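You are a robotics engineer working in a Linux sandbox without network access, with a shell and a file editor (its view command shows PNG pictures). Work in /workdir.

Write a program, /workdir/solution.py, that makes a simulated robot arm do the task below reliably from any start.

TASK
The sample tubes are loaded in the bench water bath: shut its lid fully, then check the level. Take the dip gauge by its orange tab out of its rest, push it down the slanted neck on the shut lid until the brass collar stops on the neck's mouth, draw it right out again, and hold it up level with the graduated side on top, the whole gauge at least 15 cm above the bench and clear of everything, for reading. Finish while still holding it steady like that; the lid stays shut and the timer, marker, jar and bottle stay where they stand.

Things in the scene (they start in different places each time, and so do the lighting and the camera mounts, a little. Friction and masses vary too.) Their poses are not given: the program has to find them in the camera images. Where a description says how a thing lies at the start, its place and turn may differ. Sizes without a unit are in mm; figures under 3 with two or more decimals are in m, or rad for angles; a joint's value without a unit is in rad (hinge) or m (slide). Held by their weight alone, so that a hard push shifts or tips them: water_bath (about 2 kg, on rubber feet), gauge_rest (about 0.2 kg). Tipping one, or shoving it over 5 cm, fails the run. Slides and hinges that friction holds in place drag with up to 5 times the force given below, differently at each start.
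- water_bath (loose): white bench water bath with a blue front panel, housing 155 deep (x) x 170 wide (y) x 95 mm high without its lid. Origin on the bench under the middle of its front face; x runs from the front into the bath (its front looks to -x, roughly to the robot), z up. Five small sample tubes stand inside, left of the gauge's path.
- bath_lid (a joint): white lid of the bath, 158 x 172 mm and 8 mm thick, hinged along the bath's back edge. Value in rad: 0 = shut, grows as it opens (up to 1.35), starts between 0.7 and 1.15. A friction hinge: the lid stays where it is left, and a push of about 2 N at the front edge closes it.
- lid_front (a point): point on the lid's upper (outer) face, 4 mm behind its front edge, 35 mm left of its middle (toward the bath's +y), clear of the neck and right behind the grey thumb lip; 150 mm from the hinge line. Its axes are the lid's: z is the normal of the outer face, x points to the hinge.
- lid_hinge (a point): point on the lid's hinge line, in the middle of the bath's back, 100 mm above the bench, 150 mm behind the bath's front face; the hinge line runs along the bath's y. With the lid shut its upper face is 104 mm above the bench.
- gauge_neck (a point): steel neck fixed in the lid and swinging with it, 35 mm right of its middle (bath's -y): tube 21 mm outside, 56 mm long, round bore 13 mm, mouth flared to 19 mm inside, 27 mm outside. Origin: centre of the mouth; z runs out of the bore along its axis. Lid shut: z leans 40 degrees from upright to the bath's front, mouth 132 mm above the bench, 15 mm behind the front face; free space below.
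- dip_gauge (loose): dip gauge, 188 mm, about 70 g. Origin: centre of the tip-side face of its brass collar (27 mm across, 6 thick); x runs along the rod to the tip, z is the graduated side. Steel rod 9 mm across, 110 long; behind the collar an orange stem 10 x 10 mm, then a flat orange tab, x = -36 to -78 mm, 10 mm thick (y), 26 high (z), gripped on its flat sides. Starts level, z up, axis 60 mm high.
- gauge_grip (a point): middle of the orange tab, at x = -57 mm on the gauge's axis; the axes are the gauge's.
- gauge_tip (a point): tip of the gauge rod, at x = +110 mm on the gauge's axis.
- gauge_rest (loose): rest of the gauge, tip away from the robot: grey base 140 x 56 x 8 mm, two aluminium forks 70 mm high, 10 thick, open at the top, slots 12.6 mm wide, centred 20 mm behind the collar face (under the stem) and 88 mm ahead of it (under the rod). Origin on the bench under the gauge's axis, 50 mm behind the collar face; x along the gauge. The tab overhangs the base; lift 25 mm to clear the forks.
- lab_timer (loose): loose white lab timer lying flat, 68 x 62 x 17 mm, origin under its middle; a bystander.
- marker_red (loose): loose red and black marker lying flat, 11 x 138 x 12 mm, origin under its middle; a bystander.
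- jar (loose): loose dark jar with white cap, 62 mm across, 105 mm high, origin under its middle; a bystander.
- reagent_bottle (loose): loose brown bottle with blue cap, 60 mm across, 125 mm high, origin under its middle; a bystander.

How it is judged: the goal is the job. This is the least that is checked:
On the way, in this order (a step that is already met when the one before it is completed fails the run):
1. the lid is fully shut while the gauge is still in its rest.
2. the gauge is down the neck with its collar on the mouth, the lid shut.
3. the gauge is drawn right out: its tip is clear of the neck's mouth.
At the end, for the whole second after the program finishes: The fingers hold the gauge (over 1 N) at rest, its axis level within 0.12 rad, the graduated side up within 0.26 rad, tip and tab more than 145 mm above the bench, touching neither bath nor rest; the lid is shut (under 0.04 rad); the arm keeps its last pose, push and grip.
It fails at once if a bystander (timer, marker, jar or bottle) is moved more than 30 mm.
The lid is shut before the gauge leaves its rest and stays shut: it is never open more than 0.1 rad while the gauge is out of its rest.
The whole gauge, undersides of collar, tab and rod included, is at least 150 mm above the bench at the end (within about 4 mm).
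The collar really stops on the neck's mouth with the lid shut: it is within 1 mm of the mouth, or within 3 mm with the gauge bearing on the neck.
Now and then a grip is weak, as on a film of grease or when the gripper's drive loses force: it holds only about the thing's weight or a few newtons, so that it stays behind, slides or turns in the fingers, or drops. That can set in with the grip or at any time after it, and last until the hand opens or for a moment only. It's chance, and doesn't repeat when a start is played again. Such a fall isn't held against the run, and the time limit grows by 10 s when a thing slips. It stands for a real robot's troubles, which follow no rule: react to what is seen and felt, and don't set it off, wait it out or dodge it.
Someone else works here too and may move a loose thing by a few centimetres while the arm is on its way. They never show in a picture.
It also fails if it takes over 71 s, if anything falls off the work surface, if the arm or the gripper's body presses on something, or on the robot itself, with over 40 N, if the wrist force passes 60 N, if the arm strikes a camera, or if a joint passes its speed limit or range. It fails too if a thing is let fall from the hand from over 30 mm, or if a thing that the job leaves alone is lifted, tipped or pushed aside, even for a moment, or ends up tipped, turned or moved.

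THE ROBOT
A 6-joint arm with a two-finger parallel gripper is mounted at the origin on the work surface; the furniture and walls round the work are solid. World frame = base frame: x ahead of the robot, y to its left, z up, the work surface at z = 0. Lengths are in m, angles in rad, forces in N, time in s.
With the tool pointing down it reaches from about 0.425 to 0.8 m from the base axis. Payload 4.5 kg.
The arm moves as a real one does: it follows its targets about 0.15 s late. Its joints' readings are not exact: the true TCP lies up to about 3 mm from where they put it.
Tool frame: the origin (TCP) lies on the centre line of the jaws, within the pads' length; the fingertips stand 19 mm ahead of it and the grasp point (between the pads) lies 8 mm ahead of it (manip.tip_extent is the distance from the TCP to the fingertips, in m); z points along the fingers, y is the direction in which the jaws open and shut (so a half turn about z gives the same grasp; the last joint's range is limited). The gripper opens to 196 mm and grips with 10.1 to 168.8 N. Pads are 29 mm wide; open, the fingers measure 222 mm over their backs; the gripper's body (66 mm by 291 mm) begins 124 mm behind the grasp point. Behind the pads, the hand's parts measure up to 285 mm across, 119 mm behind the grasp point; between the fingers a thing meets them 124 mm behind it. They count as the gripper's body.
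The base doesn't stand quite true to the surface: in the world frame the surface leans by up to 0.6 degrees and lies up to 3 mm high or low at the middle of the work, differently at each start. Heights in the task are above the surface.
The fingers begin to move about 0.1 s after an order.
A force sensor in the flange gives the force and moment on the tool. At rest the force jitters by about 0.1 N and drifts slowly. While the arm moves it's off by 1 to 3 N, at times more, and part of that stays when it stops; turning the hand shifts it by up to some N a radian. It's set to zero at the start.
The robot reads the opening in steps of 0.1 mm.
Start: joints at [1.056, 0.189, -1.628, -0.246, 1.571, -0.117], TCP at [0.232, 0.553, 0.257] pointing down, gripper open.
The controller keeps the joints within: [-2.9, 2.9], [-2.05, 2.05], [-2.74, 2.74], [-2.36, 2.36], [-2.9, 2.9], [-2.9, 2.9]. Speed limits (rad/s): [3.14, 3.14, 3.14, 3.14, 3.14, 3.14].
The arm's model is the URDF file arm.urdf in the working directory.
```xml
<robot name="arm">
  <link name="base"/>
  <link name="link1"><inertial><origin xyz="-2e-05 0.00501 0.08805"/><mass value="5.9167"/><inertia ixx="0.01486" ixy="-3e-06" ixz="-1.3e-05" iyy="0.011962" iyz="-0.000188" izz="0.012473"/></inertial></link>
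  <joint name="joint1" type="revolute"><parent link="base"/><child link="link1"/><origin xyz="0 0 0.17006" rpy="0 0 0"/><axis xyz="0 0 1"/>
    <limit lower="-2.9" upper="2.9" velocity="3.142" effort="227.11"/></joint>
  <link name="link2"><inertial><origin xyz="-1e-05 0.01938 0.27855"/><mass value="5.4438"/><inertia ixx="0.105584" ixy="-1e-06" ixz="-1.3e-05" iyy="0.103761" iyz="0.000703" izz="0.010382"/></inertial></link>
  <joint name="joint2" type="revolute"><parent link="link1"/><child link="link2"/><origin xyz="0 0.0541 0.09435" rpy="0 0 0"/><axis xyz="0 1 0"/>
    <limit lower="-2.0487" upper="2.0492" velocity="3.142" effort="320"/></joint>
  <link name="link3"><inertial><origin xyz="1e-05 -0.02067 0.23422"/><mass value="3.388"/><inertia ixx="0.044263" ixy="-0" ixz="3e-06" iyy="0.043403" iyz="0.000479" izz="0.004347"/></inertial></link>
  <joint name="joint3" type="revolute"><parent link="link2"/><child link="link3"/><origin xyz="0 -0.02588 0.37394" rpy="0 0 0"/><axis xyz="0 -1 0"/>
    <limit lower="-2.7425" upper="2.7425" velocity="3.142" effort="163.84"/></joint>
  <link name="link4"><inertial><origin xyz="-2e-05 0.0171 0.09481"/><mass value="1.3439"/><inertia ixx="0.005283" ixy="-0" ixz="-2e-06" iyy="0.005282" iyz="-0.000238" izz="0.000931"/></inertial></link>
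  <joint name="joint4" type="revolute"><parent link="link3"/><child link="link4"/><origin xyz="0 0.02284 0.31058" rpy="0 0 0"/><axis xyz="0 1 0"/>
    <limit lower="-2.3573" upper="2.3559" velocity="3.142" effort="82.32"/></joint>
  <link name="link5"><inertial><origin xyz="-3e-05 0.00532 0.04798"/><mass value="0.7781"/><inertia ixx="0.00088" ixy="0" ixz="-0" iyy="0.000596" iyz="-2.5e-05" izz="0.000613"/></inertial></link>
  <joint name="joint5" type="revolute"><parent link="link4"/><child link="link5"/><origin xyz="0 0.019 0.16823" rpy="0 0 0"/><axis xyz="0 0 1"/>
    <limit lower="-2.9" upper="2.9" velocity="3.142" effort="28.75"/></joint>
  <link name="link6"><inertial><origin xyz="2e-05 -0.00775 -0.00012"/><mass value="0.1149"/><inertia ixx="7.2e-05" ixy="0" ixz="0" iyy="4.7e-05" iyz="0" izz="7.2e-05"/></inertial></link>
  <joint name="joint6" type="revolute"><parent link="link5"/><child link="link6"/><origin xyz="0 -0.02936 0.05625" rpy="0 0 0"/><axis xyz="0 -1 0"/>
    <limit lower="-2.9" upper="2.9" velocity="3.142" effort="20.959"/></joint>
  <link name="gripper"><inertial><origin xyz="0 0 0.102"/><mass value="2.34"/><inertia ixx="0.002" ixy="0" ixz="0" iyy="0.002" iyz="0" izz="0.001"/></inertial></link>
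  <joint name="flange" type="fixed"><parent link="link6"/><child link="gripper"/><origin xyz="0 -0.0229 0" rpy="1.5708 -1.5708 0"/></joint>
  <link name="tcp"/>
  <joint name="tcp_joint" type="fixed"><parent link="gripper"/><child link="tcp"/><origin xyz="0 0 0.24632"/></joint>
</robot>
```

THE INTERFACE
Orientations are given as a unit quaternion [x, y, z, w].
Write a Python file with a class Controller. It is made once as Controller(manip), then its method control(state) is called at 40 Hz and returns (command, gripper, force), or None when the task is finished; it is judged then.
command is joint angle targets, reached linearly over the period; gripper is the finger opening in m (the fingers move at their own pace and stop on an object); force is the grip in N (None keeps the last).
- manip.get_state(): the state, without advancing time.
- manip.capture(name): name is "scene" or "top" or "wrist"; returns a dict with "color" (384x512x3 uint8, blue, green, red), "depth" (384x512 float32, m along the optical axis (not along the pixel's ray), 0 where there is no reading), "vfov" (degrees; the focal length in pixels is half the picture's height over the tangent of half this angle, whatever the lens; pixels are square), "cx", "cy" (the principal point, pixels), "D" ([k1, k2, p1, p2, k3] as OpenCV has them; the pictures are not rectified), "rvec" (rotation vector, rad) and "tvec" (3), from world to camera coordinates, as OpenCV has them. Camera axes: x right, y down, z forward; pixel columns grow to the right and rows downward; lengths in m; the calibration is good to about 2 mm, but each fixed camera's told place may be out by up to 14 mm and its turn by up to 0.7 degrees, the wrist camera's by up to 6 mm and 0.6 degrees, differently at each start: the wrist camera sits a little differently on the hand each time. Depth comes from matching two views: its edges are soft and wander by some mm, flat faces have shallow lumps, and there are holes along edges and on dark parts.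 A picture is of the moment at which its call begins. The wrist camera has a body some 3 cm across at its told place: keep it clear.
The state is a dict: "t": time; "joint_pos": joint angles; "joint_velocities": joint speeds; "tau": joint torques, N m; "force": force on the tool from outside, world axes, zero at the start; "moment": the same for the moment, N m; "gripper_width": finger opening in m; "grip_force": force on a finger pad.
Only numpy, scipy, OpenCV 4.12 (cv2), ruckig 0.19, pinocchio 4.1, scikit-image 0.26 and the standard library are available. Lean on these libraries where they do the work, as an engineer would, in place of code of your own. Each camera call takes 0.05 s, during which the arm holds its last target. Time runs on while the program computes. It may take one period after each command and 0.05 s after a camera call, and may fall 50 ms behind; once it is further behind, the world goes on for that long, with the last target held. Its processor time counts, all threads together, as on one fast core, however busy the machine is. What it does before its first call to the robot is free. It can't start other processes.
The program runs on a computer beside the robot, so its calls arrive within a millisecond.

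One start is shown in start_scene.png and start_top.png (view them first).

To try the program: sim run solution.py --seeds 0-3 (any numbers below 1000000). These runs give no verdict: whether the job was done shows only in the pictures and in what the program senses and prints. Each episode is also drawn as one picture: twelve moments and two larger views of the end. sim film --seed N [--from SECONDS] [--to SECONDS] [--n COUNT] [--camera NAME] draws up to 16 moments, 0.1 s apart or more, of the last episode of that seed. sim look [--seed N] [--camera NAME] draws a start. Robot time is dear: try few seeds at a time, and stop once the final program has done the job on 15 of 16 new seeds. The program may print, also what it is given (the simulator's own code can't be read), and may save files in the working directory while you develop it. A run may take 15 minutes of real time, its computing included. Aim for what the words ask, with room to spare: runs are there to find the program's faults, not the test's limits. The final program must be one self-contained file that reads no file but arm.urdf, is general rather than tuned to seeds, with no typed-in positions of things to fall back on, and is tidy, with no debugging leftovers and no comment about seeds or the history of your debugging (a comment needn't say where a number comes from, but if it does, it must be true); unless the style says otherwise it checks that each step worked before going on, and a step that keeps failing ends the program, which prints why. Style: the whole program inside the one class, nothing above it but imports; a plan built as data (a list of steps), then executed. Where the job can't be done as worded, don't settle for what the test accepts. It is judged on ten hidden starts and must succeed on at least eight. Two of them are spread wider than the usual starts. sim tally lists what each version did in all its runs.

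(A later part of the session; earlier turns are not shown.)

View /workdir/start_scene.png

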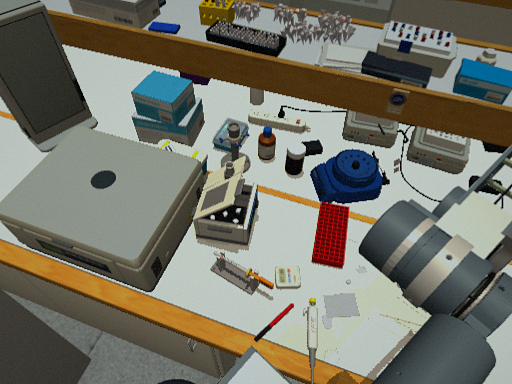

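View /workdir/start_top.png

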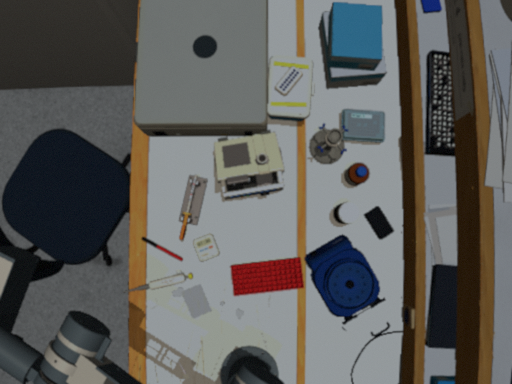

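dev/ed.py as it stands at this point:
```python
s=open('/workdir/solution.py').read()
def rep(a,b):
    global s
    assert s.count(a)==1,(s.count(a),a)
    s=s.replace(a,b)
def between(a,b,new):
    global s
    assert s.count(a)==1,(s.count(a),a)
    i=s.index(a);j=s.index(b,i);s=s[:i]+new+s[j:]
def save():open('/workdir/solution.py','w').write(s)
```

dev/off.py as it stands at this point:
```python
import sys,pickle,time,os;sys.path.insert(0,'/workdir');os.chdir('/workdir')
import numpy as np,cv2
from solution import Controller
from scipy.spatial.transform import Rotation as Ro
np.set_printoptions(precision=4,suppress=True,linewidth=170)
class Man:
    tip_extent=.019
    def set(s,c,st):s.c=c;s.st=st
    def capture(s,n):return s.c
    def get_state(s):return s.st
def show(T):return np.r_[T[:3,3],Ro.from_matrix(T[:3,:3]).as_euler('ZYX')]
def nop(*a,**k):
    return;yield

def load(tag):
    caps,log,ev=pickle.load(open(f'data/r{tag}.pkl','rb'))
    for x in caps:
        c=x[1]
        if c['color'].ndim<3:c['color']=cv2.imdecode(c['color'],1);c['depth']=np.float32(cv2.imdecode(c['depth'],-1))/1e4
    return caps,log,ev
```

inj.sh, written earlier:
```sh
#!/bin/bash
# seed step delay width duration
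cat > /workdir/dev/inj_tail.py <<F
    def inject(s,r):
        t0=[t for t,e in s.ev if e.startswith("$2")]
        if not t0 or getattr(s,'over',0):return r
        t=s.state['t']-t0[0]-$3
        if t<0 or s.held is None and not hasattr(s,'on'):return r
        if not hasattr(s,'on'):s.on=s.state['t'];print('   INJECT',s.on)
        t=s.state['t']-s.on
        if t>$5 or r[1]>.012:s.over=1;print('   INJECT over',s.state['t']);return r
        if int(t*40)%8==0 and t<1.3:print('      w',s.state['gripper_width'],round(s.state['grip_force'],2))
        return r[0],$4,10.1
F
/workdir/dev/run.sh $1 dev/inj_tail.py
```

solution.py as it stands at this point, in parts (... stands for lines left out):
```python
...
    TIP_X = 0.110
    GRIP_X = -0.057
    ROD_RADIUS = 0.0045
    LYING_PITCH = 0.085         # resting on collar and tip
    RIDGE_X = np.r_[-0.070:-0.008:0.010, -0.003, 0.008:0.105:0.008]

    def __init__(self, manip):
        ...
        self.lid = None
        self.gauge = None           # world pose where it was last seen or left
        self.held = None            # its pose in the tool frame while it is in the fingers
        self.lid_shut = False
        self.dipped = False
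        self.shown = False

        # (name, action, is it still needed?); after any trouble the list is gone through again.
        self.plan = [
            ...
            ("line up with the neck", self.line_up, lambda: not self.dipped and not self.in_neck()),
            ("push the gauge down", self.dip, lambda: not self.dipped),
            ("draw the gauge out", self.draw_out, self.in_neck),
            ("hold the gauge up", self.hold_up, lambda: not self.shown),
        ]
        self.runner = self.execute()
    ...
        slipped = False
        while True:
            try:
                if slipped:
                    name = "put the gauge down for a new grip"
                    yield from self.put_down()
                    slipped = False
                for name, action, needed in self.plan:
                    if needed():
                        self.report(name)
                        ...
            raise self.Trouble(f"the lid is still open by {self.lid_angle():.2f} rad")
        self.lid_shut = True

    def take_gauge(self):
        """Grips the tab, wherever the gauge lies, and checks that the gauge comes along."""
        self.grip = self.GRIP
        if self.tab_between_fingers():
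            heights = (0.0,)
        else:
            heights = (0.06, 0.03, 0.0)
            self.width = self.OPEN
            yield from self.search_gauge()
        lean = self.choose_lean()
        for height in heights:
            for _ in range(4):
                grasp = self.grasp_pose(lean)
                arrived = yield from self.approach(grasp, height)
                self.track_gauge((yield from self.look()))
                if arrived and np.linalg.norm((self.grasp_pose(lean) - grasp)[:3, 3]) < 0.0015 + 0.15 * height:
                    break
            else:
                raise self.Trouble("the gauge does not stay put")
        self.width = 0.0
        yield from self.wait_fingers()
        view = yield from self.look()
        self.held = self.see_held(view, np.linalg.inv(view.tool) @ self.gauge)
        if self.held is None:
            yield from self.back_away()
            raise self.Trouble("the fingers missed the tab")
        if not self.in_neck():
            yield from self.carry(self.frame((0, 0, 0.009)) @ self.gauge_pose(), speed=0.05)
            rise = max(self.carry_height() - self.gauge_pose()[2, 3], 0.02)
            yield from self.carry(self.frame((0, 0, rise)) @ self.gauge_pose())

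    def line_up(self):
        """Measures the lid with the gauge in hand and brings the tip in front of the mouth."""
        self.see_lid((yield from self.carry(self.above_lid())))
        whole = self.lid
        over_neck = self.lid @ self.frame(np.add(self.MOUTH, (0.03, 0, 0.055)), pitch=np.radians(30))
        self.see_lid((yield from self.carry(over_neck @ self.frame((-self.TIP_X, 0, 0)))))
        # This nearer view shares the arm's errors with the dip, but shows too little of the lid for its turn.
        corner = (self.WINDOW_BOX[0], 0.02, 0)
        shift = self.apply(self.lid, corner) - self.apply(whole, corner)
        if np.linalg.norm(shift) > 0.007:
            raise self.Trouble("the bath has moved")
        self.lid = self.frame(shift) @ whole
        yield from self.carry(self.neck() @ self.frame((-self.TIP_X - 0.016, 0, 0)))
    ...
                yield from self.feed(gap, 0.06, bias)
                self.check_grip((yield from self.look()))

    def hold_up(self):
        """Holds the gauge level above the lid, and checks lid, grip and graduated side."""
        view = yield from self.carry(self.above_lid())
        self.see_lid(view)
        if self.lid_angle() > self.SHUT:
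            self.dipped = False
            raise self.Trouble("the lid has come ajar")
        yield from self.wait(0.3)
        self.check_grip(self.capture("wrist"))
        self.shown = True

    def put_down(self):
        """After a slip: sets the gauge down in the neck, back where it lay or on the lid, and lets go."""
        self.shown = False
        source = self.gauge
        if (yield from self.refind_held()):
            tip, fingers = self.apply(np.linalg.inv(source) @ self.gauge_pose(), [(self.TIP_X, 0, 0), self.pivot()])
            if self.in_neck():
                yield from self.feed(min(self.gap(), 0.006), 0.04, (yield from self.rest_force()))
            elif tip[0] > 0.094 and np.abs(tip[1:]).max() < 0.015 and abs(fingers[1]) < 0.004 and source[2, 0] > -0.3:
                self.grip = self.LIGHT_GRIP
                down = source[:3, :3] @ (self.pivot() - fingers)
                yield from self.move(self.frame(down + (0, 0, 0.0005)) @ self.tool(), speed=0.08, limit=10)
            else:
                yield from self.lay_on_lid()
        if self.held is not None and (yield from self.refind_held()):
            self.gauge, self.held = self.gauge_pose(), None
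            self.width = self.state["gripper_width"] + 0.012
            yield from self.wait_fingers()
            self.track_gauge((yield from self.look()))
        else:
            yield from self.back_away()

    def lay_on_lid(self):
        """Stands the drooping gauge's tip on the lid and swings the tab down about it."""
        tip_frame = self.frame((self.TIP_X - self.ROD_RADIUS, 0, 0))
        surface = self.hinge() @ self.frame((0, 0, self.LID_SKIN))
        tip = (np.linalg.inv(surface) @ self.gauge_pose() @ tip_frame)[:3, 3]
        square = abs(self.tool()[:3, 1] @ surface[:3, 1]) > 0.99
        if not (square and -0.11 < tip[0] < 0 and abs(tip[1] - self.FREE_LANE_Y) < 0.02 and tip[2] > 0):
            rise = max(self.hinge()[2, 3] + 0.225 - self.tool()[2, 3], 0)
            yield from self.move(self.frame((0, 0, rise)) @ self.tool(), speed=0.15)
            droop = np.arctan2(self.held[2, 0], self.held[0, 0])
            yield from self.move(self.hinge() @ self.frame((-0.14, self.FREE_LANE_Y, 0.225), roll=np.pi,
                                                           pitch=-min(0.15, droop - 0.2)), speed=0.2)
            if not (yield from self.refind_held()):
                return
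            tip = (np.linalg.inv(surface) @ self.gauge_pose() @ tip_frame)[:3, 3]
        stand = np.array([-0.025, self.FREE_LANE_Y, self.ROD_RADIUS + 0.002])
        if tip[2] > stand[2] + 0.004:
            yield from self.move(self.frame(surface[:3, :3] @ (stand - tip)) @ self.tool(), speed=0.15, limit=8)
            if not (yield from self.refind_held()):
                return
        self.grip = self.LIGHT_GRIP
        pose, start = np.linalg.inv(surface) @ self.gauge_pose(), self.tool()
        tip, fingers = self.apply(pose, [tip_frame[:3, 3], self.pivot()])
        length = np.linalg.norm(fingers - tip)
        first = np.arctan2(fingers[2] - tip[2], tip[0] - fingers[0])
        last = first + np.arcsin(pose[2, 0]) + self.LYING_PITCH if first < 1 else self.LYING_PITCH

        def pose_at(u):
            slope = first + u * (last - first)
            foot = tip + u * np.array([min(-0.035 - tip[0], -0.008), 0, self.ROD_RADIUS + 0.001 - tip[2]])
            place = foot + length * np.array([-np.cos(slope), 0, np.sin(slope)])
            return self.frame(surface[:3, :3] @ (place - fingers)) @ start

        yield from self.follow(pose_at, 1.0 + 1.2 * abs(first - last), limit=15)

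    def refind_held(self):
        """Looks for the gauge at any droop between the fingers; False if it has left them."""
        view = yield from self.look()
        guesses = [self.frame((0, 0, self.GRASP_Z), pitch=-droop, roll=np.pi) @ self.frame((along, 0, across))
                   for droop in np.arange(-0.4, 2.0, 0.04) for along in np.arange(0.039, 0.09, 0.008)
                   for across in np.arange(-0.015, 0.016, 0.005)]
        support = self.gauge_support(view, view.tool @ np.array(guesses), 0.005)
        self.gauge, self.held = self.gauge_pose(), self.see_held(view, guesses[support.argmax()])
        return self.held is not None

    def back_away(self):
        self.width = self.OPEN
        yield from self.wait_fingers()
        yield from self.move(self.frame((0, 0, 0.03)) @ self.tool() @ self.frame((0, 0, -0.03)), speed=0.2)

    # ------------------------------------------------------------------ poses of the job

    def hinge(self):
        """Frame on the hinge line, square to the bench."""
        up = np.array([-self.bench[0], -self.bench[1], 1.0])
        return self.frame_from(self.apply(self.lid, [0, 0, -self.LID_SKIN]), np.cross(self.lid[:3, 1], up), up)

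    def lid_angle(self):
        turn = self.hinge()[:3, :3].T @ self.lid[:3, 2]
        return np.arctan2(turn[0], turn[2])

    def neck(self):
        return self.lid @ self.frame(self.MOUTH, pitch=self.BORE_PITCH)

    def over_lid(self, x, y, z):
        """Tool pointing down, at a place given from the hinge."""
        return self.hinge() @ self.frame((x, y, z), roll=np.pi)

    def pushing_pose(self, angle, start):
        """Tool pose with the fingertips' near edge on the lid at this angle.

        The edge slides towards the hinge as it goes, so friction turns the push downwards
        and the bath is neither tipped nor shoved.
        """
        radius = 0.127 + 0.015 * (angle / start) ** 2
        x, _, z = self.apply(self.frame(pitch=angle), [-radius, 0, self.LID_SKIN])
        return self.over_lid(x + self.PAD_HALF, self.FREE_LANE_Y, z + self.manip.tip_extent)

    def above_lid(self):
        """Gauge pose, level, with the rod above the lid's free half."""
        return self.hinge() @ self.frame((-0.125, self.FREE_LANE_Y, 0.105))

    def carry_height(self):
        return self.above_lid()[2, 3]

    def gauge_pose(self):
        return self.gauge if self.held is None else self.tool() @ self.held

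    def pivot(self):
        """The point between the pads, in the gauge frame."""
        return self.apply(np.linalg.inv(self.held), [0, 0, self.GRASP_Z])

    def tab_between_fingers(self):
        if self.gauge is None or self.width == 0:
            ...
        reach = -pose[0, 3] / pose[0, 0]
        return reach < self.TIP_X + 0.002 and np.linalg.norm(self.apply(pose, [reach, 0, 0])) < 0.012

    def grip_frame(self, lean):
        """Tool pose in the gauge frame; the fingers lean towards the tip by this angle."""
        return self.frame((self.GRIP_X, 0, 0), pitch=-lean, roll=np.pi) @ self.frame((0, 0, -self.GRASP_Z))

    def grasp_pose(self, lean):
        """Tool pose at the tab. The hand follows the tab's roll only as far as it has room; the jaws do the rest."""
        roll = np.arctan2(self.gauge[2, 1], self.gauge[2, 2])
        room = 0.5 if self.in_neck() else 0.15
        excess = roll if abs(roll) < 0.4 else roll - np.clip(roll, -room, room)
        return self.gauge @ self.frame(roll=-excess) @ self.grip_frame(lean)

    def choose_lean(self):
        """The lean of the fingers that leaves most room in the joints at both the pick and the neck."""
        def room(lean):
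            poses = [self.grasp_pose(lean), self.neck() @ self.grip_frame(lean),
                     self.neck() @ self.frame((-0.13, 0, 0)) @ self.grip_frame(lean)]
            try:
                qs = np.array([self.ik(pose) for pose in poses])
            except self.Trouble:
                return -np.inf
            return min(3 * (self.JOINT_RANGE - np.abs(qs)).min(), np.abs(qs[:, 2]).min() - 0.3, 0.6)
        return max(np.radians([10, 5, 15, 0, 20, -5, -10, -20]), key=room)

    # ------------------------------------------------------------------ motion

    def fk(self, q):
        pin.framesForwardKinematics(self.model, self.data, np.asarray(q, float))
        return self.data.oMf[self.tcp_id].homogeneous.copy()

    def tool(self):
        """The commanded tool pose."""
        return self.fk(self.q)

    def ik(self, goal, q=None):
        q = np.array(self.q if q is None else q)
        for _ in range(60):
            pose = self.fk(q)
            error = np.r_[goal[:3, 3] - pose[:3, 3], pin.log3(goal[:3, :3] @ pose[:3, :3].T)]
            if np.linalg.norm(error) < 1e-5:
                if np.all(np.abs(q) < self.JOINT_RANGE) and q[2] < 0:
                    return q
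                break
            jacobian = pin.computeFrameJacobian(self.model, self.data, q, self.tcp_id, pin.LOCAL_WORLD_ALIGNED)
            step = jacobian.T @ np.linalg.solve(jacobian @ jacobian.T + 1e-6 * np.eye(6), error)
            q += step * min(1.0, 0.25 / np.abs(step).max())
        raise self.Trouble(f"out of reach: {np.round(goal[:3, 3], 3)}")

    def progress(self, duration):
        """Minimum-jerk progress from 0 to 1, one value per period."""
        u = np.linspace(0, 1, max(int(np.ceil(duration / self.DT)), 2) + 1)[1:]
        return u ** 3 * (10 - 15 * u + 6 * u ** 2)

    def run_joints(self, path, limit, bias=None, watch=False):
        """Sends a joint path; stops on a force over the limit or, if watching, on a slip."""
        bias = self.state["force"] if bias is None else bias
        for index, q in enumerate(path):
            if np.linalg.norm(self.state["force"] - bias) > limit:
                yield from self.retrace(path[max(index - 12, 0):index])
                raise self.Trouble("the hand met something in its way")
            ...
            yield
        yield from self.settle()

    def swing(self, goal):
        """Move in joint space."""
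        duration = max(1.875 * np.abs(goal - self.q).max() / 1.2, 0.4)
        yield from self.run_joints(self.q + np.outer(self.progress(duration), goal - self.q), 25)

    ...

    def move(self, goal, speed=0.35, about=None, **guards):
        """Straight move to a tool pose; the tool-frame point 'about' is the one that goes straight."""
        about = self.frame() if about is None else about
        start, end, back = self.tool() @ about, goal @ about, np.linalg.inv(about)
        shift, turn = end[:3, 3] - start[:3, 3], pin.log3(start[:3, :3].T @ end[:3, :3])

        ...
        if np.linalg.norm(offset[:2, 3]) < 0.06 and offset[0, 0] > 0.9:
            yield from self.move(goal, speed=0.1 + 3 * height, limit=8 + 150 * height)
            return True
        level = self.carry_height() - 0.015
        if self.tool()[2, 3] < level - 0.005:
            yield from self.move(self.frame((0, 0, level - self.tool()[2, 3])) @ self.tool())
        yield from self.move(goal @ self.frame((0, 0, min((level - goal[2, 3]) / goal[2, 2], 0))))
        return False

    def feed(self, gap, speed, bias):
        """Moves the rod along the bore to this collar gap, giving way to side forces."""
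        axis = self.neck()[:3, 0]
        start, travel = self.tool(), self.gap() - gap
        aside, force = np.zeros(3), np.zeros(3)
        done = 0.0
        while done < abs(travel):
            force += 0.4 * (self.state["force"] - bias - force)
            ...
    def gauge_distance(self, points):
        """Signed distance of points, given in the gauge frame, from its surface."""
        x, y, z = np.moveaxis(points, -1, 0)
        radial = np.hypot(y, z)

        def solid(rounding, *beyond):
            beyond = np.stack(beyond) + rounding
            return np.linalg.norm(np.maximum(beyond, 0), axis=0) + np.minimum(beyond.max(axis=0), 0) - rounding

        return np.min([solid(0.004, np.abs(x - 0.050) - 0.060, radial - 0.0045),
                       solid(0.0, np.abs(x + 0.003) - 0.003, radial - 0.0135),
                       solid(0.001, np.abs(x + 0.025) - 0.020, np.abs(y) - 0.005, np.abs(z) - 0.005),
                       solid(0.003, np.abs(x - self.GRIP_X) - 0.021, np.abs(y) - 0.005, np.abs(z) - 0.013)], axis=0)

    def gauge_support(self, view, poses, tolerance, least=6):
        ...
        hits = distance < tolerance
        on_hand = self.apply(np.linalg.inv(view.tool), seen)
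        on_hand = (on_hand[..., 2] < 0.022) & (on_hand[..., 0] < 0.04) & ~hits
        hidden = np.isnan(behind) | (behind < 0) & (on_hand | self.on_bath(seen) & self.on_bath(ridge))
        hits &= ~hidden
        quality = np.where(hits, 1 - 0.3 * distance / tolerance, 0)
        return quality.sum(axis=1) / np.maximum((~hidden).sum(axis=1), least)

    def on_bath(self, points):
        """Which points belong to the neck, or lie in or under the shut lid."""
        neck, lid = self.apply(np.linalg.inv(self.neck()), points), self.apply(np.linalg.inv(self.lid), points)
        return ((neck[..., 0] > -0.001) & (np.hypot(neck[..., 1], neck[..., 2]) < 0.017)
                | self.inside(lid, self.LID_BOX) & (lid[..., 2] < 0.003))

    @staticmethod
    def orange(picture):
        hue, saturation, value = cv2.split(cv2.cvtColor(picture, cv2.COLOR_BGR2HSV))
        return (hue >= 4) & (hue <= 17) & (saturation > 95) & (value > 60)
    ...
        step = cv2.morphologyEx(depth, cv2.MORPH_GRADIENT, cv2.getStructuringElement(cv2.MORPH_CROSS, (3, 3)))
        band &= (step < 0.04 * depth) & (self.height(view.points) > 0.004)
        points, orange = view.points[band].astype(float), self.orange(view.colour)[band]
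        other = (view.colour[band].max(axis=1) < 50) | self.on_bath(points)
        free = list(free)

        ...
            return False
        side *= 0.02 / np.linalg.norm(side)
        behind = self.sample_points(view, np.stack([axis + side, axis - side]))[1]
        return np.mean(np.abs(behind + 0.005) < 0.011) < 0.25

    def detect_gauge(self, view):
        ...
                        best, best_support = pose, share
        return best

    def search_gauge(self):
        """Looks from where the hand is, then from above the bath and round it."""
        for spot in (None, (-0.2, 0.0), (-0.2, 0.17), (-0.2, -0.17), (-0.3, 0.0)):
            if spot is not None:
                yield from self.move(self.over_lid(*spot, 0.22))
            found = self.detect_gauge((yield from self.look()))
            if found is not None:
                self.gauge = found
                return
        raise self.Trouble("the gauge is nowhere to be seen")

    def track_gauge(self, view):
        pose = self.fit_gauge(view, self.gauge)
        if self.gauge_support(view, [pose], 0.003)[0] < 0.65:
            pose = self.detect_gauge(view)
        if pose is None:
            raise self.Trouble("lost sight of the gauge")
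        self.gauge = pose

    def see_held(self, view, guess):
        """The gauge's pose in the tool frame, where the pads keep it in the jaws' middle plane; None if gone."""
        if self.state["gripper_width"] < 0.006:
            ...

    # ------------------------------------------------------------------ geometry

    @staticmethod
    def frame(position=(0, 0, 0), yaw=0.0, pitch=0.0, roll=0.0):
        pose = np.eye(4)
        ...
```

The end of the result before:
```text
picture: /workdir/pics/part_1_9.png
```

View /workdir/pics/part_1_9.png

View /workdir/m.png

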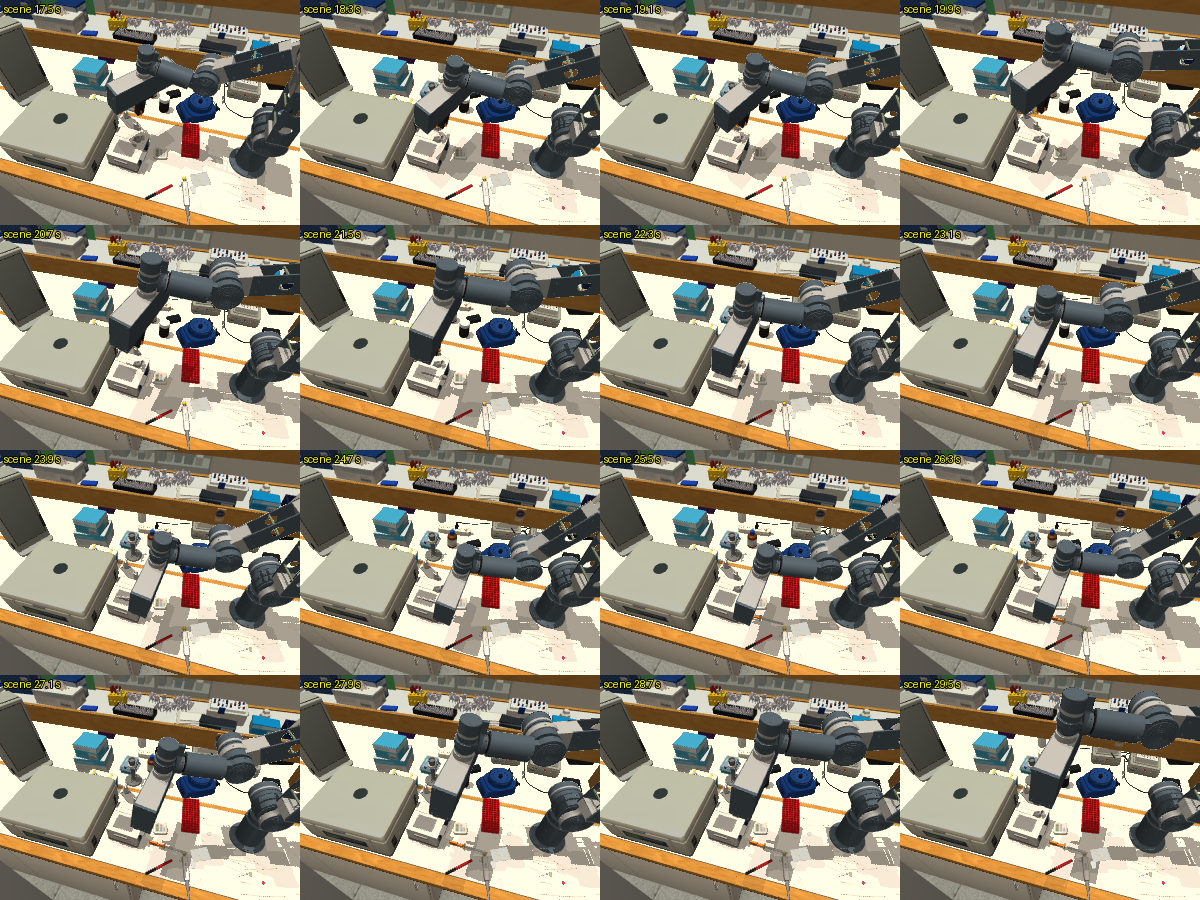

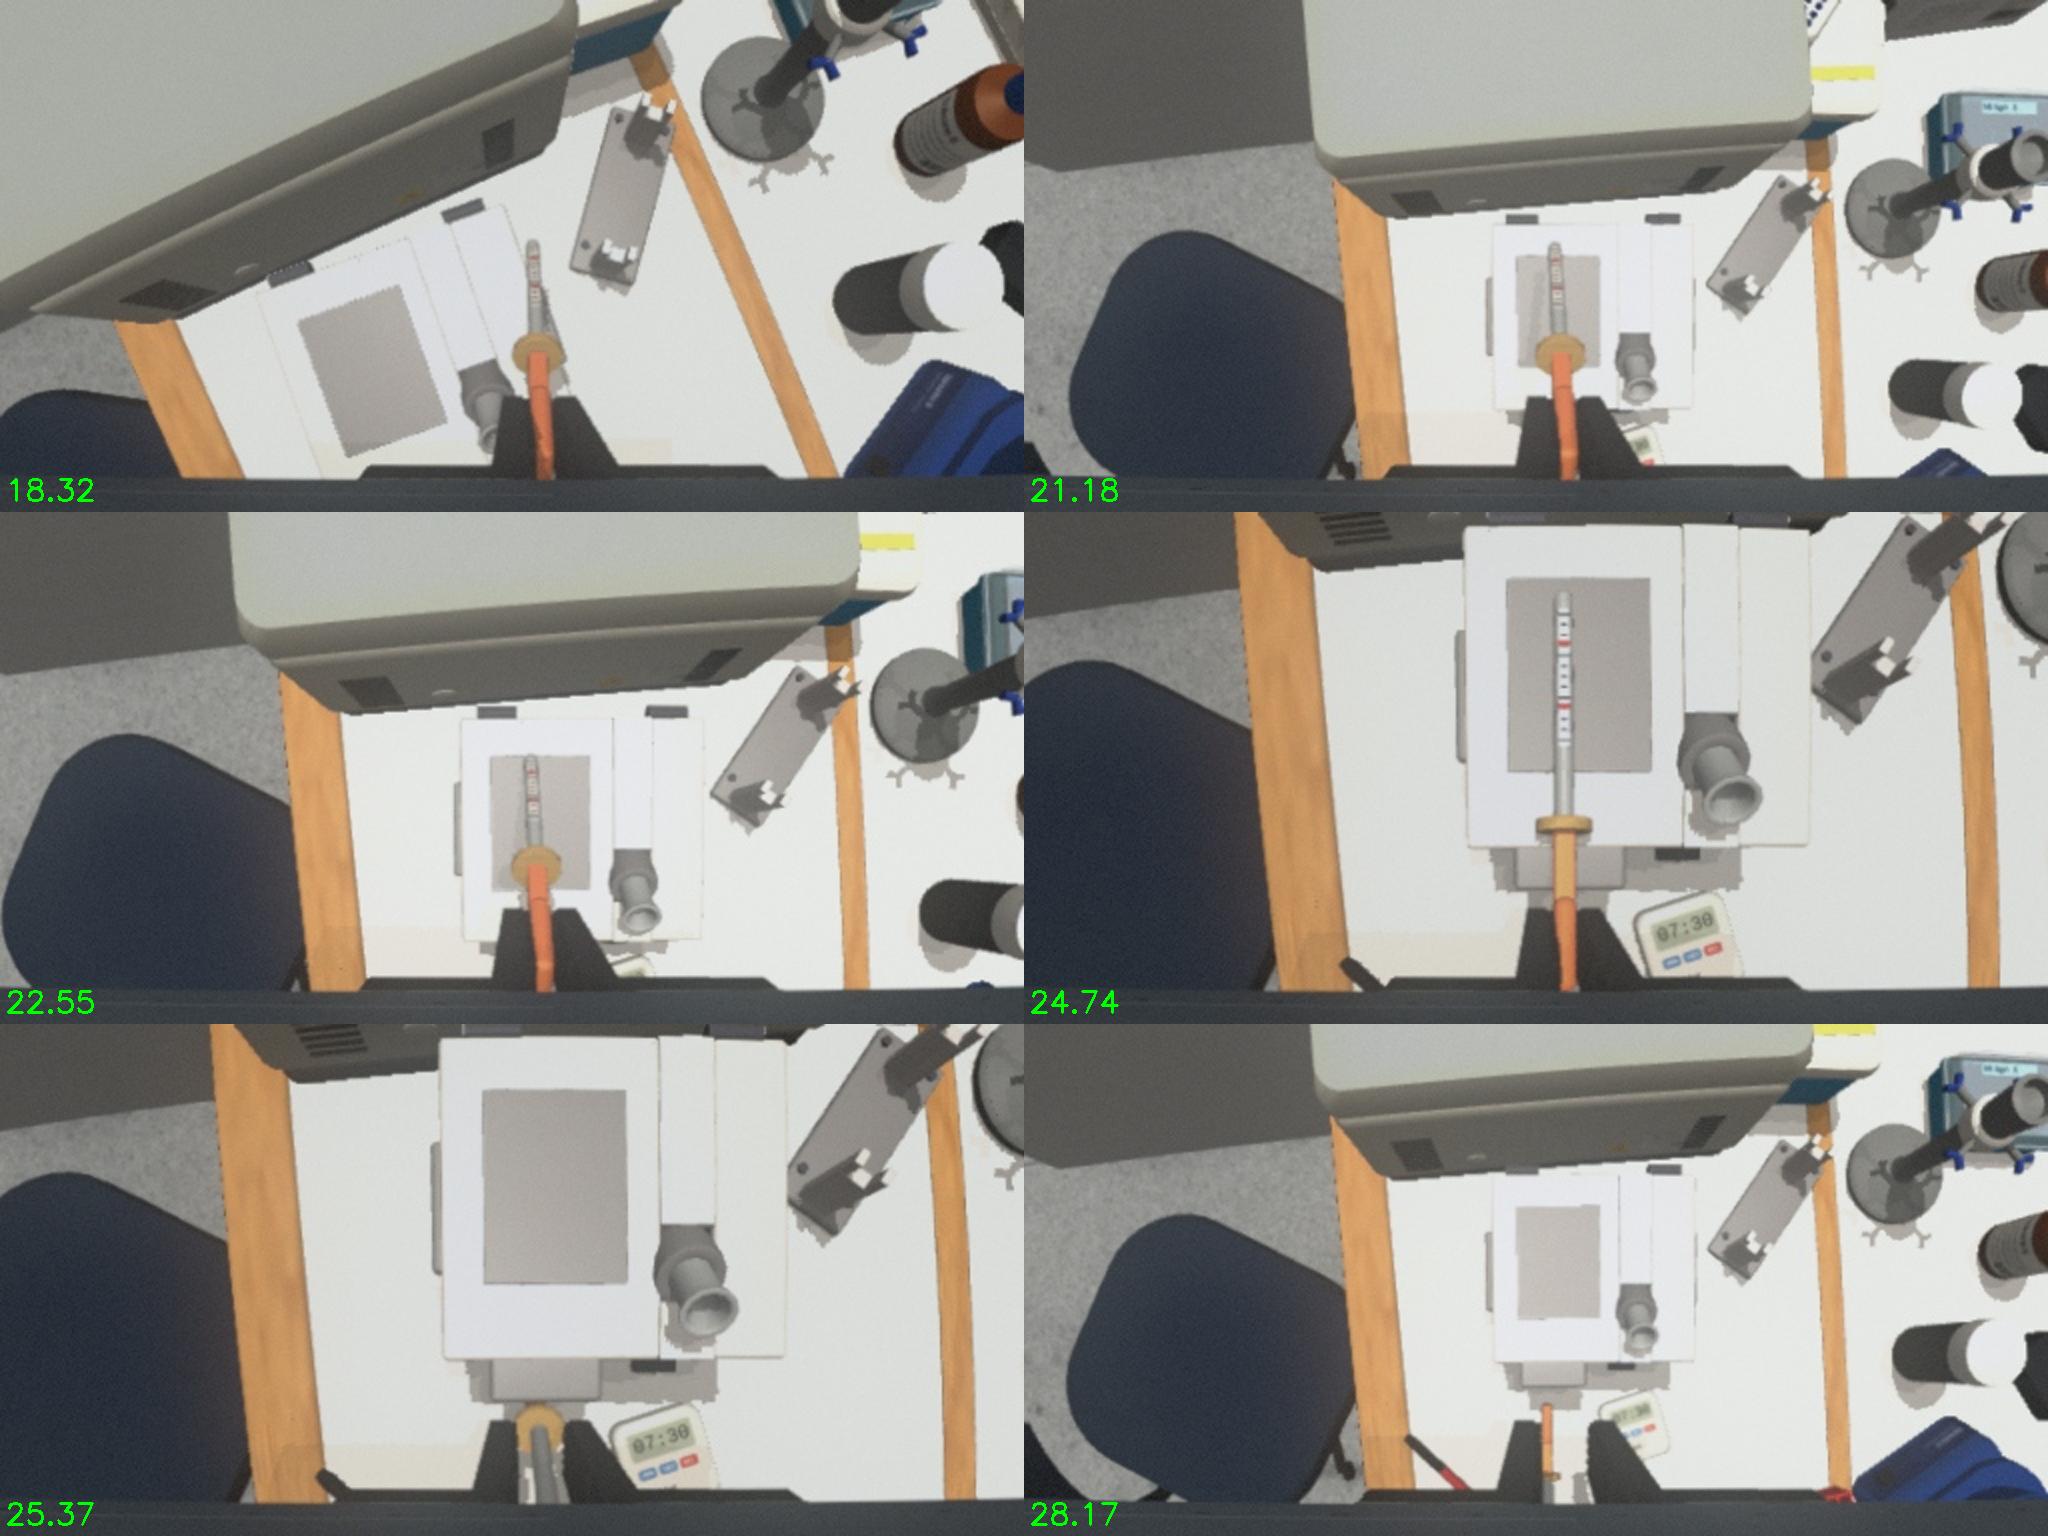

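```bash
cd /workdir/dev; python3 - <<'E'
from ed import *
between("    def take_gauge(self):","    def line_up",'''    def take_gauge(self):
        """Grips the tab, wherever the gauge lies, and checks that the gauge comes along."""
        self.grip = self.GRIP
        if self.tab_between_fingers():
            heights = (0.0,)
            self.track_gauge((yield from self.look()))
        else:
            heights = (0.06, 0.03, 0.0)
            self.width = self.OPEN
            yield from self.search_gauge()
            if self.lies_flat():
                self.width = self.OPEN + 0.012
                yield from self.find_graduated_side()
        stance = self.choose_stance()
        for height in heights:
            for _ in range(4):
                grasp = self.grasp_pose(*stance)
                arrived = yield from self.approach(grasp, height)
                self.track_gauge((yield from self.look()))
                if arrived and np.linalg.norm((self.grasp_pose(*stance) - grasp)[:3, 3]) < 0.0017 + 0.15 * height:
                    break
            else:
                raise self.Trouble("the gauge does not stay put")
        yield from self.close_on_tab()
        if not self.in_neck():
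            yield from self.carry(self.frame((0, 0, 0.009)) @ self.gauge_pose(), speed=0.05)
            rise = max(self.carry_height() - self.gauge_pose()[2, 3], 0.02)
            yield from self.carry(self.frame((0, 0, rise)) @ self.gauge_pose())

    def close_on_tab(self):
        self.width = 0.0
        yield from self.wait_fingers()
        view = yield from self.look()
        opening = self.state["gripper_width"]
        self.edgewise = opening > 0.018
        if abs(opening - (self.TAB_HEIGHT if self.edgewise else self.TAB_THICKNESS)) < 0.002:
            self.held = self.see_held(view, np.linalg.inv(view.tool) @ self.gauge)
        if self.held is None:
            yield from self.back_away()
            raise self.Trouble(f"no proper grip on the tab (fingers {1000 * opening:.1f} mm apart)")

''')
rep('''        self.see_lid((yield from self.carry(self.above_lid())))
        whole = self.lid
''','''        self.see_lid((yield from self.carry(self.above_lid())))
        if self.room(self.dip_poses(np.linalg.inv(self.held))) < 0:
            raise self.Slip("the neck is out of reach with this grip")
        whole = self.lid
''')
between("    def hold_up(self):","    # ------------------------------------------------------------------ poses of",'''    def hold_up(self):
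        """Holds the gauge level above the lid, and checks lid, graduated side and grip."""
        view = yield from self.carry(self.above_lid())
        self.see_lid(view)
        if self.lid_angle() > self.SHUT:
            self.dipped = False
            raise self.Trouble("the lid has come ajar")
        if self.dropped and (self.edgewise or self.redness(view, self.gauge_pose()) < self.RED):
            yield from self.turn_up(self.held[:3, :3] @ ([0, self.graduated_y, 0] if self.edgewise else [0, 0, -1]))
        self.check_grip((yield from self.look()))
        self.shown = True

    def turn_up(self, direction):
        """Turns the wrist, high above the bench, until this direction of the tool frame points up."""
        hinge = self.hinge()
        place = self.frame((hinge[0, 3] - 0.15, np.clip(hinge[1, 3], 0.05, 0.12), 0.33), roll=np.pi)
        yield from self.move(place, watch=True)
        upper, wrist = self.q[:3], self.q[3:]
        span = np.array([0.7, np.pi, 2 * np.pi])
        bounds = np.maximum(wrist - span, -self.JOINT_RANGE[3:]), np.minimum(wrist + span, self.JOINT_RANGE[3:])

        def misfit(q):
            return np.r_[self.fk(np.r_[upper, q])[:3, :3] @ direction - hinge[:3, 2], 0.02 * (q - wrist)]

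        fit = min((least_squares(misfit, (wrist[0], bend, spin), bounds=bounds)
                   for bend in (0.1, -1.4) for spin in (0, 2.5, -2.5)), key=lambda fit: fit.cost)
        if np.linalg.norm(fit.fun[:3]) > 0.05:
            raise self.Trouble("the wrist cannot turn the graduated side up")
        yield from self.swing(np.r_[upper, fit.x], speed=1.6)

    # ------------------------------------------------------------------ after a slip

    def put_down(self):
        """Sets a slipped gauge down in the neck, back where it lay or on the lid, and lets go."""
        source = self.gauge
        if self.tool()[2, 2] > -0.4:
            yield from self.swing(np.r_[self.q[:4], np.pi / 2, 0.0], speed=1.6)
        if (yield from self.refind_held()):
            tip, fingers = self.apply(np.linalg.inv(source) @ self.gauge_pose(), [(self.TIP_X, 0, 0), self.pivot()])
            if self.in_neck():
                yield from self.feed(min(self.gap(), 0.004), 0.04, (yield from self.rest_force()))
            elif np.abs(tip - (self.TIP_X, 0, 0)).max() < 0.016 and abs(source[2, 0]) < 0.3:
                self.grip = self.LIGHT_GRIP
                back = source[:3, :3] @ (self.pivot() - fingers)
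                yield from self.move(self.frame(back + (0, 0, 0.0005)) @ self.tool(), speed=0.08, limit=10)
            else:
                yield from self.lay_on_lid()
        if self.held is not None and (yield from self.refind_held()):
            self.gauge = self.gauge_pose() @ self.frame(roll=np.pi / 2 * self.edgewise)
            self.held, self.edgewise = None, False
            self.width = self.state["gripper_width"] + 0.012
            yield from self.wait_fingers()
        else:
            self.dropped = True
            yield from self.back_away()

    def lay_on_lid(self):
        """Stands the drooping gauge's tip on the lid and swings the tab down about it."""
        surface = self.hinge() @ self.frame((0, 0, self.LID_SKIN))

        def tip_and_fingers():
            return self.apply(np.linalg.inv(surface) @ self.gauge_pose(),
                              [(self.TIP_X - self.ROD_RADIUS, 0, 0), self.pivot()])

        def shifted(by):
            return self.frame(surface[:3, :3] @ by) @ start

        tip, fingers = tip_and_fingers()
        square = abs(self.tool()[:3, 1] @ surface[:3, 1]) > 0.99 and self.tool()[2, 2] < -0.95
        if not (square and -0.11 < tip[0] < 0 < tip[2] and abs(tip[1] - self.FREE_LANE_Y) < 0.02):
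            hanging = self.over_lid(-0.14, self.FREE_LANE_Y, 0.215)
            yield from self.travel(hanging, level=hanging[2, 3], speed=0.22)
            if not (yield from self.refind_held()):
                return
            tip, fingers = tip_and_fingers()
        # Down until the tip, or the collar of a gauge that hardly droops, is just above the lid.
        start = self.tool()
        drop = min(tip[2] - self.ROD_RADIUS - 0.002, fingers[2] - 0.03)
        if drop > 0.004:
            yield from self.move(shifted((-0.025 - tip[0], self.FREE_LANE_Y - tip[1], -drop)), speed=0.18, limit=8)
            if not (yield from self.refind_held()):
                return
        self.grip = self.LIGHT_GRIP
        start, (tip, fingers) = self.tool(), tip_and_fingers()
        length = np.linalg.norm(fingers - tip)
        first = np.arctan2(fingers[2] - tip[2], tip[0] - fingers[0])
        lowest = max(self.COLLAR_RADIUS + self.pivot()[2] + 0.002, self.fingertip_depth(start) + 0.002)
        last = np.arcsin((lowest - self.ROD_RADIUS) / length)

        def pose_at(u):
            # The foot first slides back, so that a steep rod cannot jam, then on to the hinge.
            slope = first + u * (last - first)
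            foot = tip + (u * u * (-0.005 - tip[0]) - 0.04 * u * (1 - u), 0, u * (self.ROD_RADIUS - tip[2]))
            return shifted(foot + length * np.array([-np.cos(slope), 0, np.sin(slope)]) - fingers)

        yield from self.follow(pose_at, 1.0 + 1.2 * abs(first - last), limit=15)

    def refind_held(self):
        """Looks for the gauge at any droop between the fingers; False if it has left them."""
        view = yield from self.look()
        guesses = [self.frame((0, 0, self.GRASP_Z), pitch=-droop, roll=np.pi) @ self.frame((along, 0, across))
                   for droop in np.arange(-0.4, 2.0, 0.04) for along in np.arange(0.039, 0.09, 0.008)
                   for across in np.arange(-0.015, 0.016, 0.005)]
        support = self.gauge_support(view, view.tool @ np.array(guesses), 0.005, least=len(self.RIDGE_X))
        self.held = self.see_held(view, guesses[support.argmax()])
        return self.held is not None

    def back_away(self):
        self.gauge, self.edgewise, self.width = None, False, self.OPEN + 0.012
        yield from self.wait_fingers()
        yield from self.move(self.frame((0, 0, 0.03)) @ self.tool() @ self.frame((0, 0, -0.03)), speed=0.2)

    def find_graduated_side(self):
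        """Of a gauge lying on its side: looks at the rod from left and right for the scale's red marks."""
        votes = []
        for side in (1, -1):
            pose = self.upright() @ self.frame(roll=-0.55 * side) @ self.frame((-0.03, 0, 0.2), roll=np.pi)
            if self.room([pose]) > 0:
                yield from self.travel(pose)
                view = yield from self.look()
                seen = self.fit_gauge(view, self.gauge)
                votes.append(side * (self.redness(view, seen) - self.RED / 2) * self.gauge_support(view, [seen], 0.005)[0])
        self.graduated_y = 1 if sum(votes) > 0 else -1

''')
between("    def grip_frame(self, lean):","    # ------------------------------------------------------------------ motion",'''    def grip_frame(self, lean):
        """Tool pose in the gauge frame; the fingers lean towards the tip by this angle."""
        return self.frame((self.GRIP_X, 0, 0), pitch=-lean, roll=np.pi) @ self.frame((0, 0, -self.GRASP_Z))

    def upright(self):
        """The lying gauge's frame without its roll."""
        return self.frame_from(self.gauge[:3, 3], self.gauge[:3, 0], [0, 0, 1])

    def roll(self):
        return np.arctan2(self.gauge[2, 1], self.gauge[2, 2])

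    def lies_flat(self):
        return abs(self.roll()) > 1.05

    def fingertip_depth(self, tool):
        """How far the fingertips' lowest corner is below the grasp point."""
        corners = [(x, y, self.manip.tip_extent - self.GRASP_Z) for x in (-self.PAD_HALF, self.PAD_HALF)
                   for y in (-self.OPEN, self.OPEN)]
        return -(corners @ tool[2, :3]).min()

    def grasp_pose(self, lean, skew):
        """Tool pose at the tab, clear of what it lies on. The closing jaws square up a small roll or skew."""
        roll = self.roll() - np.pi / 2 * np.sign(self.roll()) * self.lies_flat()
        roll = np.clip(roll, -0.5, 0.5) if abs(roll) > 0.4 and self.in_neck() else 0.0
        pose = self.upright() @ self.frame(roll=roll) @ self.grip_frame(lean) @ self.frame(yaw=skew)
        grasp = self.apply(pose, [0, 0, self.GRASP_Z])
        on_lid = self.apply(np.linalg.inv(self.lid), grasp)
        clear = on_lid[2] if self.inside(on_lid, self.LID_BOX, 0.035) and on_lid[2] > 0 else self.height(grasp)
        return self.frame((0, 0, max(self.fingertip_depth(pose) + 0.002 - clear, 0))) @ pose

    def dip_poses(self, grip):
        return [self.neck() @ self.frame((-gap, 0, 0)) @ grip for gap in (-0.005, 0.13)]

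    def room(self, poses):
        """How comfortably the arm reaches all these poses: up to 0.6; -1 if it does not."""
        try:
            qs = np.array([self.ik(pose) for pose in poses])
        except self.Trouble:
            return -1.0
        return min(3 * (self.JOINT_RANGE - np.abs(qs)).min(), np.abs(qs[:, 2]).min() - 0.3, 0.6)

    def choose_stance(self):
        """Lean and skew of the fingers that leave most room in the joints, at the pick and at the neck."""
        def merit(stance):
            grasp = self.grasp_pose(*stance)
            pick = self.room([grasp, grasp @ self.frame((0, 0, -0.13))])
            dip = 0.6 if self.dipped else self.room(self.dip_poses(self.grip_frame(stance[0])))
            return pick > 0, min(pick, dip) > 0, -abs(stance[1]), min(pick, dip)

        stances = [(lean, skew) for skew in (0, 0.18, -0.18, 0.34, -0.34)
                   for lean in np.radians([10, 5, 15, 0, 20, -5, -10, -20, -30])]
        stance = max(stances, key=merit)
        if not merit(stance)[0]:
            raise self.Trouble("the gauge lies out of reach")
        return stance

''')
rep('''            if np.linalg.norm(error) < 1e-5:
''','''            if np.linalg.norm(error) < 1e-5:
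                q[5] = (q[5] + np.pi) % (2 * np.pi) - np.pi
''')
rep('''    def swing(self, goal):
        """Move in joint space."""
        duration = max(1.875 * np.abs(goal - self.q).max() / 1.2, 0.4)''','''    def swing(self, goal, speed=1.2):
        """Move in joint space."""
        duration = max(1.875 * np.abs(goal - self.q).max() / speed, 0.4)''')
rep('''        about = self.frame() if about is None else about
''','''        spin = self.ik(goal)[5] - self.q[5]
        if abs(spin) > 1.5:
            yield from self.swing(self.q + [0, 0, 0, 0, 0, spin], speed=self.JOINT_SPEED)
        about = self.frame() if about is None else about
''')
between("        level = self.carry_height() - 0.015","    def feed(",'''        level = self.carry_height() - 0.015
        yield from self.travel(goal @ self.frame((0, 0, min((level - goal[2, 3]) / goal[2, 2], 0))))
        return False

    def travel(self, goal, level=None, speed=0.35):
        """Rises clear of everything on the bench first, then moves."""
        rise = (level or self.carry_height() - 0.015) - self.tool()[2, 3]
        if rise > 0.005:
            yield from self.move(self.frame((0, 0, rise)) @ self.tool(), speed)
        yield from self.move(goal, speed)

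''')
rep('''        hidden = np.isnan(behind) | (behind < 0) & (on_hand | self.on_bath(seen) & self.on_bath(ridge))''','''        hidden = np.isnan(behind) | (behind < 0) & (on_hand | self.on_neck(ridge))''')
between("    def on_bath(self","    @staticmethod\n    def orange",'''    def on_neck(self, points):
        """Which points lie in the neck or in line with it, past its mouth."""
        x, y, z = np.moveaxis(self.apply(np.linalg.inv(self.neck()), points), -1, 0)
        return (x > -0.001) & (np.hypot(y, z) < 0.017)

    def on_lid(self, points):
        points = self.apply(np.linalg.inv(self.lid), points)
        return self.inside(points, self.LID_BOX) & (np.abs(points[..., 2]) < 0.003)

    def redness(self, view, pose):
        """How much the scale's red marks stand out on the rod."""
        side = np.cross(pose[:3, 0], pose[:3, 3] - view.pose[:3, 3])
        axis = self.apply(pose, [(x, 0, 0) for x in np.arange(0.035, 0.1, 0.0007)])
        grid = axis[:, None] + np.linspace(-0.004, 0.004, 9)[:, None] * side / np.linalg.norm(side)
        blue, green, red = cv2.split(cv2.blur(self.sample_colour(view, grid), (3, 3)))
        excess = (red - np.maximum(green, blue)) / (red + 20)
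        return (excess - np.median(excess, axis=0)).max()

''')
rep("| self.on_bath(points)","| self.on_neck(points) | self.on_lid(points)")
rep('''        radial = np.hypot(y, z)
''','''        radial = np.hypot(y, z)
        if self.edgewise:
            y, z = z, y
''')
rep("radial - 0.0045)","radial - self.ROD_RADIUS)")
rep("radial - 0.0135)","radial - self.COLLAR_RADIUS)")
rep("solid(0.003, np.abs(x - self.GRIP_X) - 0.021, np.abs(y) - 0.005, np.abs(z) - 0.013)], axis=0)","solid(0.003, np.abs(x - self.GRIP_X) - 0.021, np.abs(y) - self.TAB_THICKNESS / 2,\n                             np.abs(z) - self.TAB_HEIGHT / 2)], axis=0)")
rep("np.mean(np.abs(behind + 0.005) < 0.011) < 0.25","np.mean(np.abs(behind + 0.007) < 0.009) < 0.25")
between("    def search_gauge","    def see_held",'''    def search_gauge(self):
        """Looks from where the hand is, then from above the bath and round it."""
        for spot in (None, (-0.2, 0.0, 0.2), (-0.18, -0.15, -0.1), (-0.18, 0.15, -0.1), (-0.27, 0.0, 0.4)):
            if spot is not None:
                x, y, tilt = spot
                yield from self.travel(self.over_lid(x, y, 0.2) @ self.frame(pitch=-tilt))
            self.gauge = self.detect_gauge((yield from self.look()))
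            if self.gauge is not None:
                return
        raise self.Trouble("the gauge is nowhere to be seen")

    def track_gauge(self, view):
        self.gauge = self.fit_gauge(view, self.gauge)
        if self.gauge_support(view, [self.gauge], 0.0035)[0] < 0.65:
            self.gauge = self.detect_gauge(view)
        if self.gauge is None:
            raise self.Trouble("lost sight of the gauge")

''')
rep("    LYING_PITCH = 0.085         # resting on collar and tip\n",'''    COLLAR_RADIUS = 0.0135
    TAB_THICKNESS = 0.010
    TAB_HEIGHT = 0.026
    RED = 0.15                  # least redness of the scale's marks, seen face on
''')
rep("        self.lid_shut = False\n",'''        self.dropped = False        # once it has fallen, any of its sides may be up
        self.edgewise = False       # the fingers hold the tab by its edges
        self.graduated_y = 1        # and the scale is then on this side of the held frame
        self.lid_shut = False
''')
rep("        self.shown = False\n","")
rep("        self.shown = True\n","")
rep("lambda: not self.shown","lambda: True")
rep('''                if slipped:
''','''                if slipped and self.held is not None:
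''')
rep('''                    yield from self.put_down()
                    slipped = False
''','''                    yield from self.put_down()
                slipped = False
''')
save()
E
cd ..; cat > dev/m.py <<'E'
from off import *
for tag in sys.argv[1:]:
  caps,log,ev=load(tag);m=Man();c=Controller(m);r=[];r2=[]
  for x in caps:
    if x[3]['held'] is not None and x[3]['fix'] is not None:
        m.set(x[1],x[2]);c.state=x[2];c.q=x[2]['joint_pos'];e=x[3];c.lid=e['lid'];c.bench=e['bench'];c.camera_fix=e['fix']
        v=c.capture('wrist');r.append(c.redness(v,v.tool@e['held']))
  print(tag,np.round(r,2))
E
python3 dev/m.py 2294942 8011879 1152324;  dev/inj.sh 9 "line up" 0.8 0.00995 99
```

```text
2294942 [0.44 0.44 0.44 0.44 0.42 0.43 0.43 0.43 0.43 0.43 0.43 0.41 0.41 0.41 0.41 0.43 0.46 0.45 0.42 0.42 0.41 0.4  0.39 0.4  0.01 0.01 0.01 0.02 0.01 0.02 0.4  0.39 0.4
 0.4  0.4  0.41 0.45 0.43 0.42 0.42 0.41]
8011879 [0.44 0.46 0.46 0.45 0.46 0.47 0.47 0.47 0.46 0.48 0.45 0.44 0.46 0.45 0.44 0.44 0.45 0.47 0.4  0.36 0.37 0.37 0.36 0.37 0.36 0.01 0.01 0.01 0.01 0.01 0.02 0.37 0.36
 0.36 0.36 0.38 0.38 0.43 0.47 0.47 0.44 0.44]
1152324 [0.35 0.35 0.35 0.35 0.34 0.34 0.34 0.34 0.34 0.34 0.28 0.04 0.03 0.09 0.1  0.17 0.03]
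seed 9: ran (48.24 s, 1.99 s of it while the program computed)
  peaks (forces smoothed over 0.04 s; joint_speed as a share of its limit): {'wrist_N': 23.16, 'joint_speed': 0.63}; upsets: ['water_bath was moved 22 mm at 5.7 s']
  printed:
    [  0.0 s] find the bath
    [  0.0 s] calibrate the wrist camera
       lid 2.2 [617.7, 86.7, 226.0, 175.3, 76.2, -179.4] 0.934
    [  2.2 s] shut the lid
       lid 3.2 [617.5, 86.6, 225.7, 175.4, 76.3, -179.4] 0.932
       press True travel 4.6 peak 23.9 end [-16.1  -2.7  17.3]
       lid 10.3 [517.4, 82.4, 131.9, -5.2, 50.2, 0.1] -0.002
    [ 10.3 s] take the gauge
       gauge 12.2 [612.6, -58.4, 59.3, -39.2, 0.2, 10.4] 60.2
       gauge 13.1 [612.6, -59.1, 59.3, -39.3, 0.1, 8.4] 60.3
       gauge 13.8 [612.3, -59.4, 59.4, -38.9, -0.0, 2.9] 60.3
       gauge 14.7 [612.4, -59.1, 59.4, -38.7, 0.0, 1.1] 60.3
       held 15.2 [55.8, 0.0, 17.9, 0.0, -10.0, 180.0] 0.0099 30.0
    [ 17.4 s] line up with the neck
       INJECT 18.175
          w 0.009888 29.98
          w 0.009991 10.1
          w 0.009991 1.86
       held 18.8 None 0.0101 5.5
    [ 18.8 s] line up with the neck: the gauge has slipped in the fingers
          w 0.010093999999999999 5.44
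          w 0.010093999999999999 5.45
       held 19.0 [29.5, 0.0, 57.9, -0.0, -56.8, 180.0] 0.0101 5.5
          w 0.010093999999999999 5.71
          w 0.010093999999999999 4.55
       held 21.2 None 0.01 1.8
       INJECT over 21.25
    [ 22.5 s] take the gauge
       gauge 27.9 [396.3, 169.6, 17.3, 173.0, -3.6, -19.7] 17.6
       gauge 29.0 [396.6, 168.2, 17.2, 172.4, -3.8, 1.7] 17.5
       gauge 29.7 [396.2, 168.2, 17.4, 172.5, -3.8, -1.4] 17.7
       gauge 30.6 [396.6, 167.7, 17.3, 172.3, -3.9, 5.3] 17.6
       held 31.2 [56.3, -0.0, 3.0, 0.0, 4.9, 180.0] 0.0099 30.0
    [ 33.7 s] line up with the neck
       lid 37.4 [518.2, 81.5, 132.2, -4.8, 50.3, 0.0] 0.001
    [ 39.2 s] line up with the neck: the lid's window is not clear in the picture
    [ 39.2 s] line up with the neck
       lid 40.9 [518.2, 81.4, 132.2, -4.6, 50.3, 0.1] 0.001
    [ 42.7 s] line up with the neck: the lid's window is not clear in the picture
    [ 42.7 s] line up with the neck
       lid 44.4 [518.1, 81.3, 132.1, -4.4, 50.2, 0.2] -0.0
    [ 46.1 s] line up with the neck: the lid's window is not clear in the picture
    [ 46.1 s] giving up: 'line up with the neck' failed 4 times
    tag 440081 fix [-0.6, -2.5, 1.2, 0.1, -0.4, -0.0]
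seed 9 drawn, picture: /workdir/pics/film_14_9.png
1 run
```

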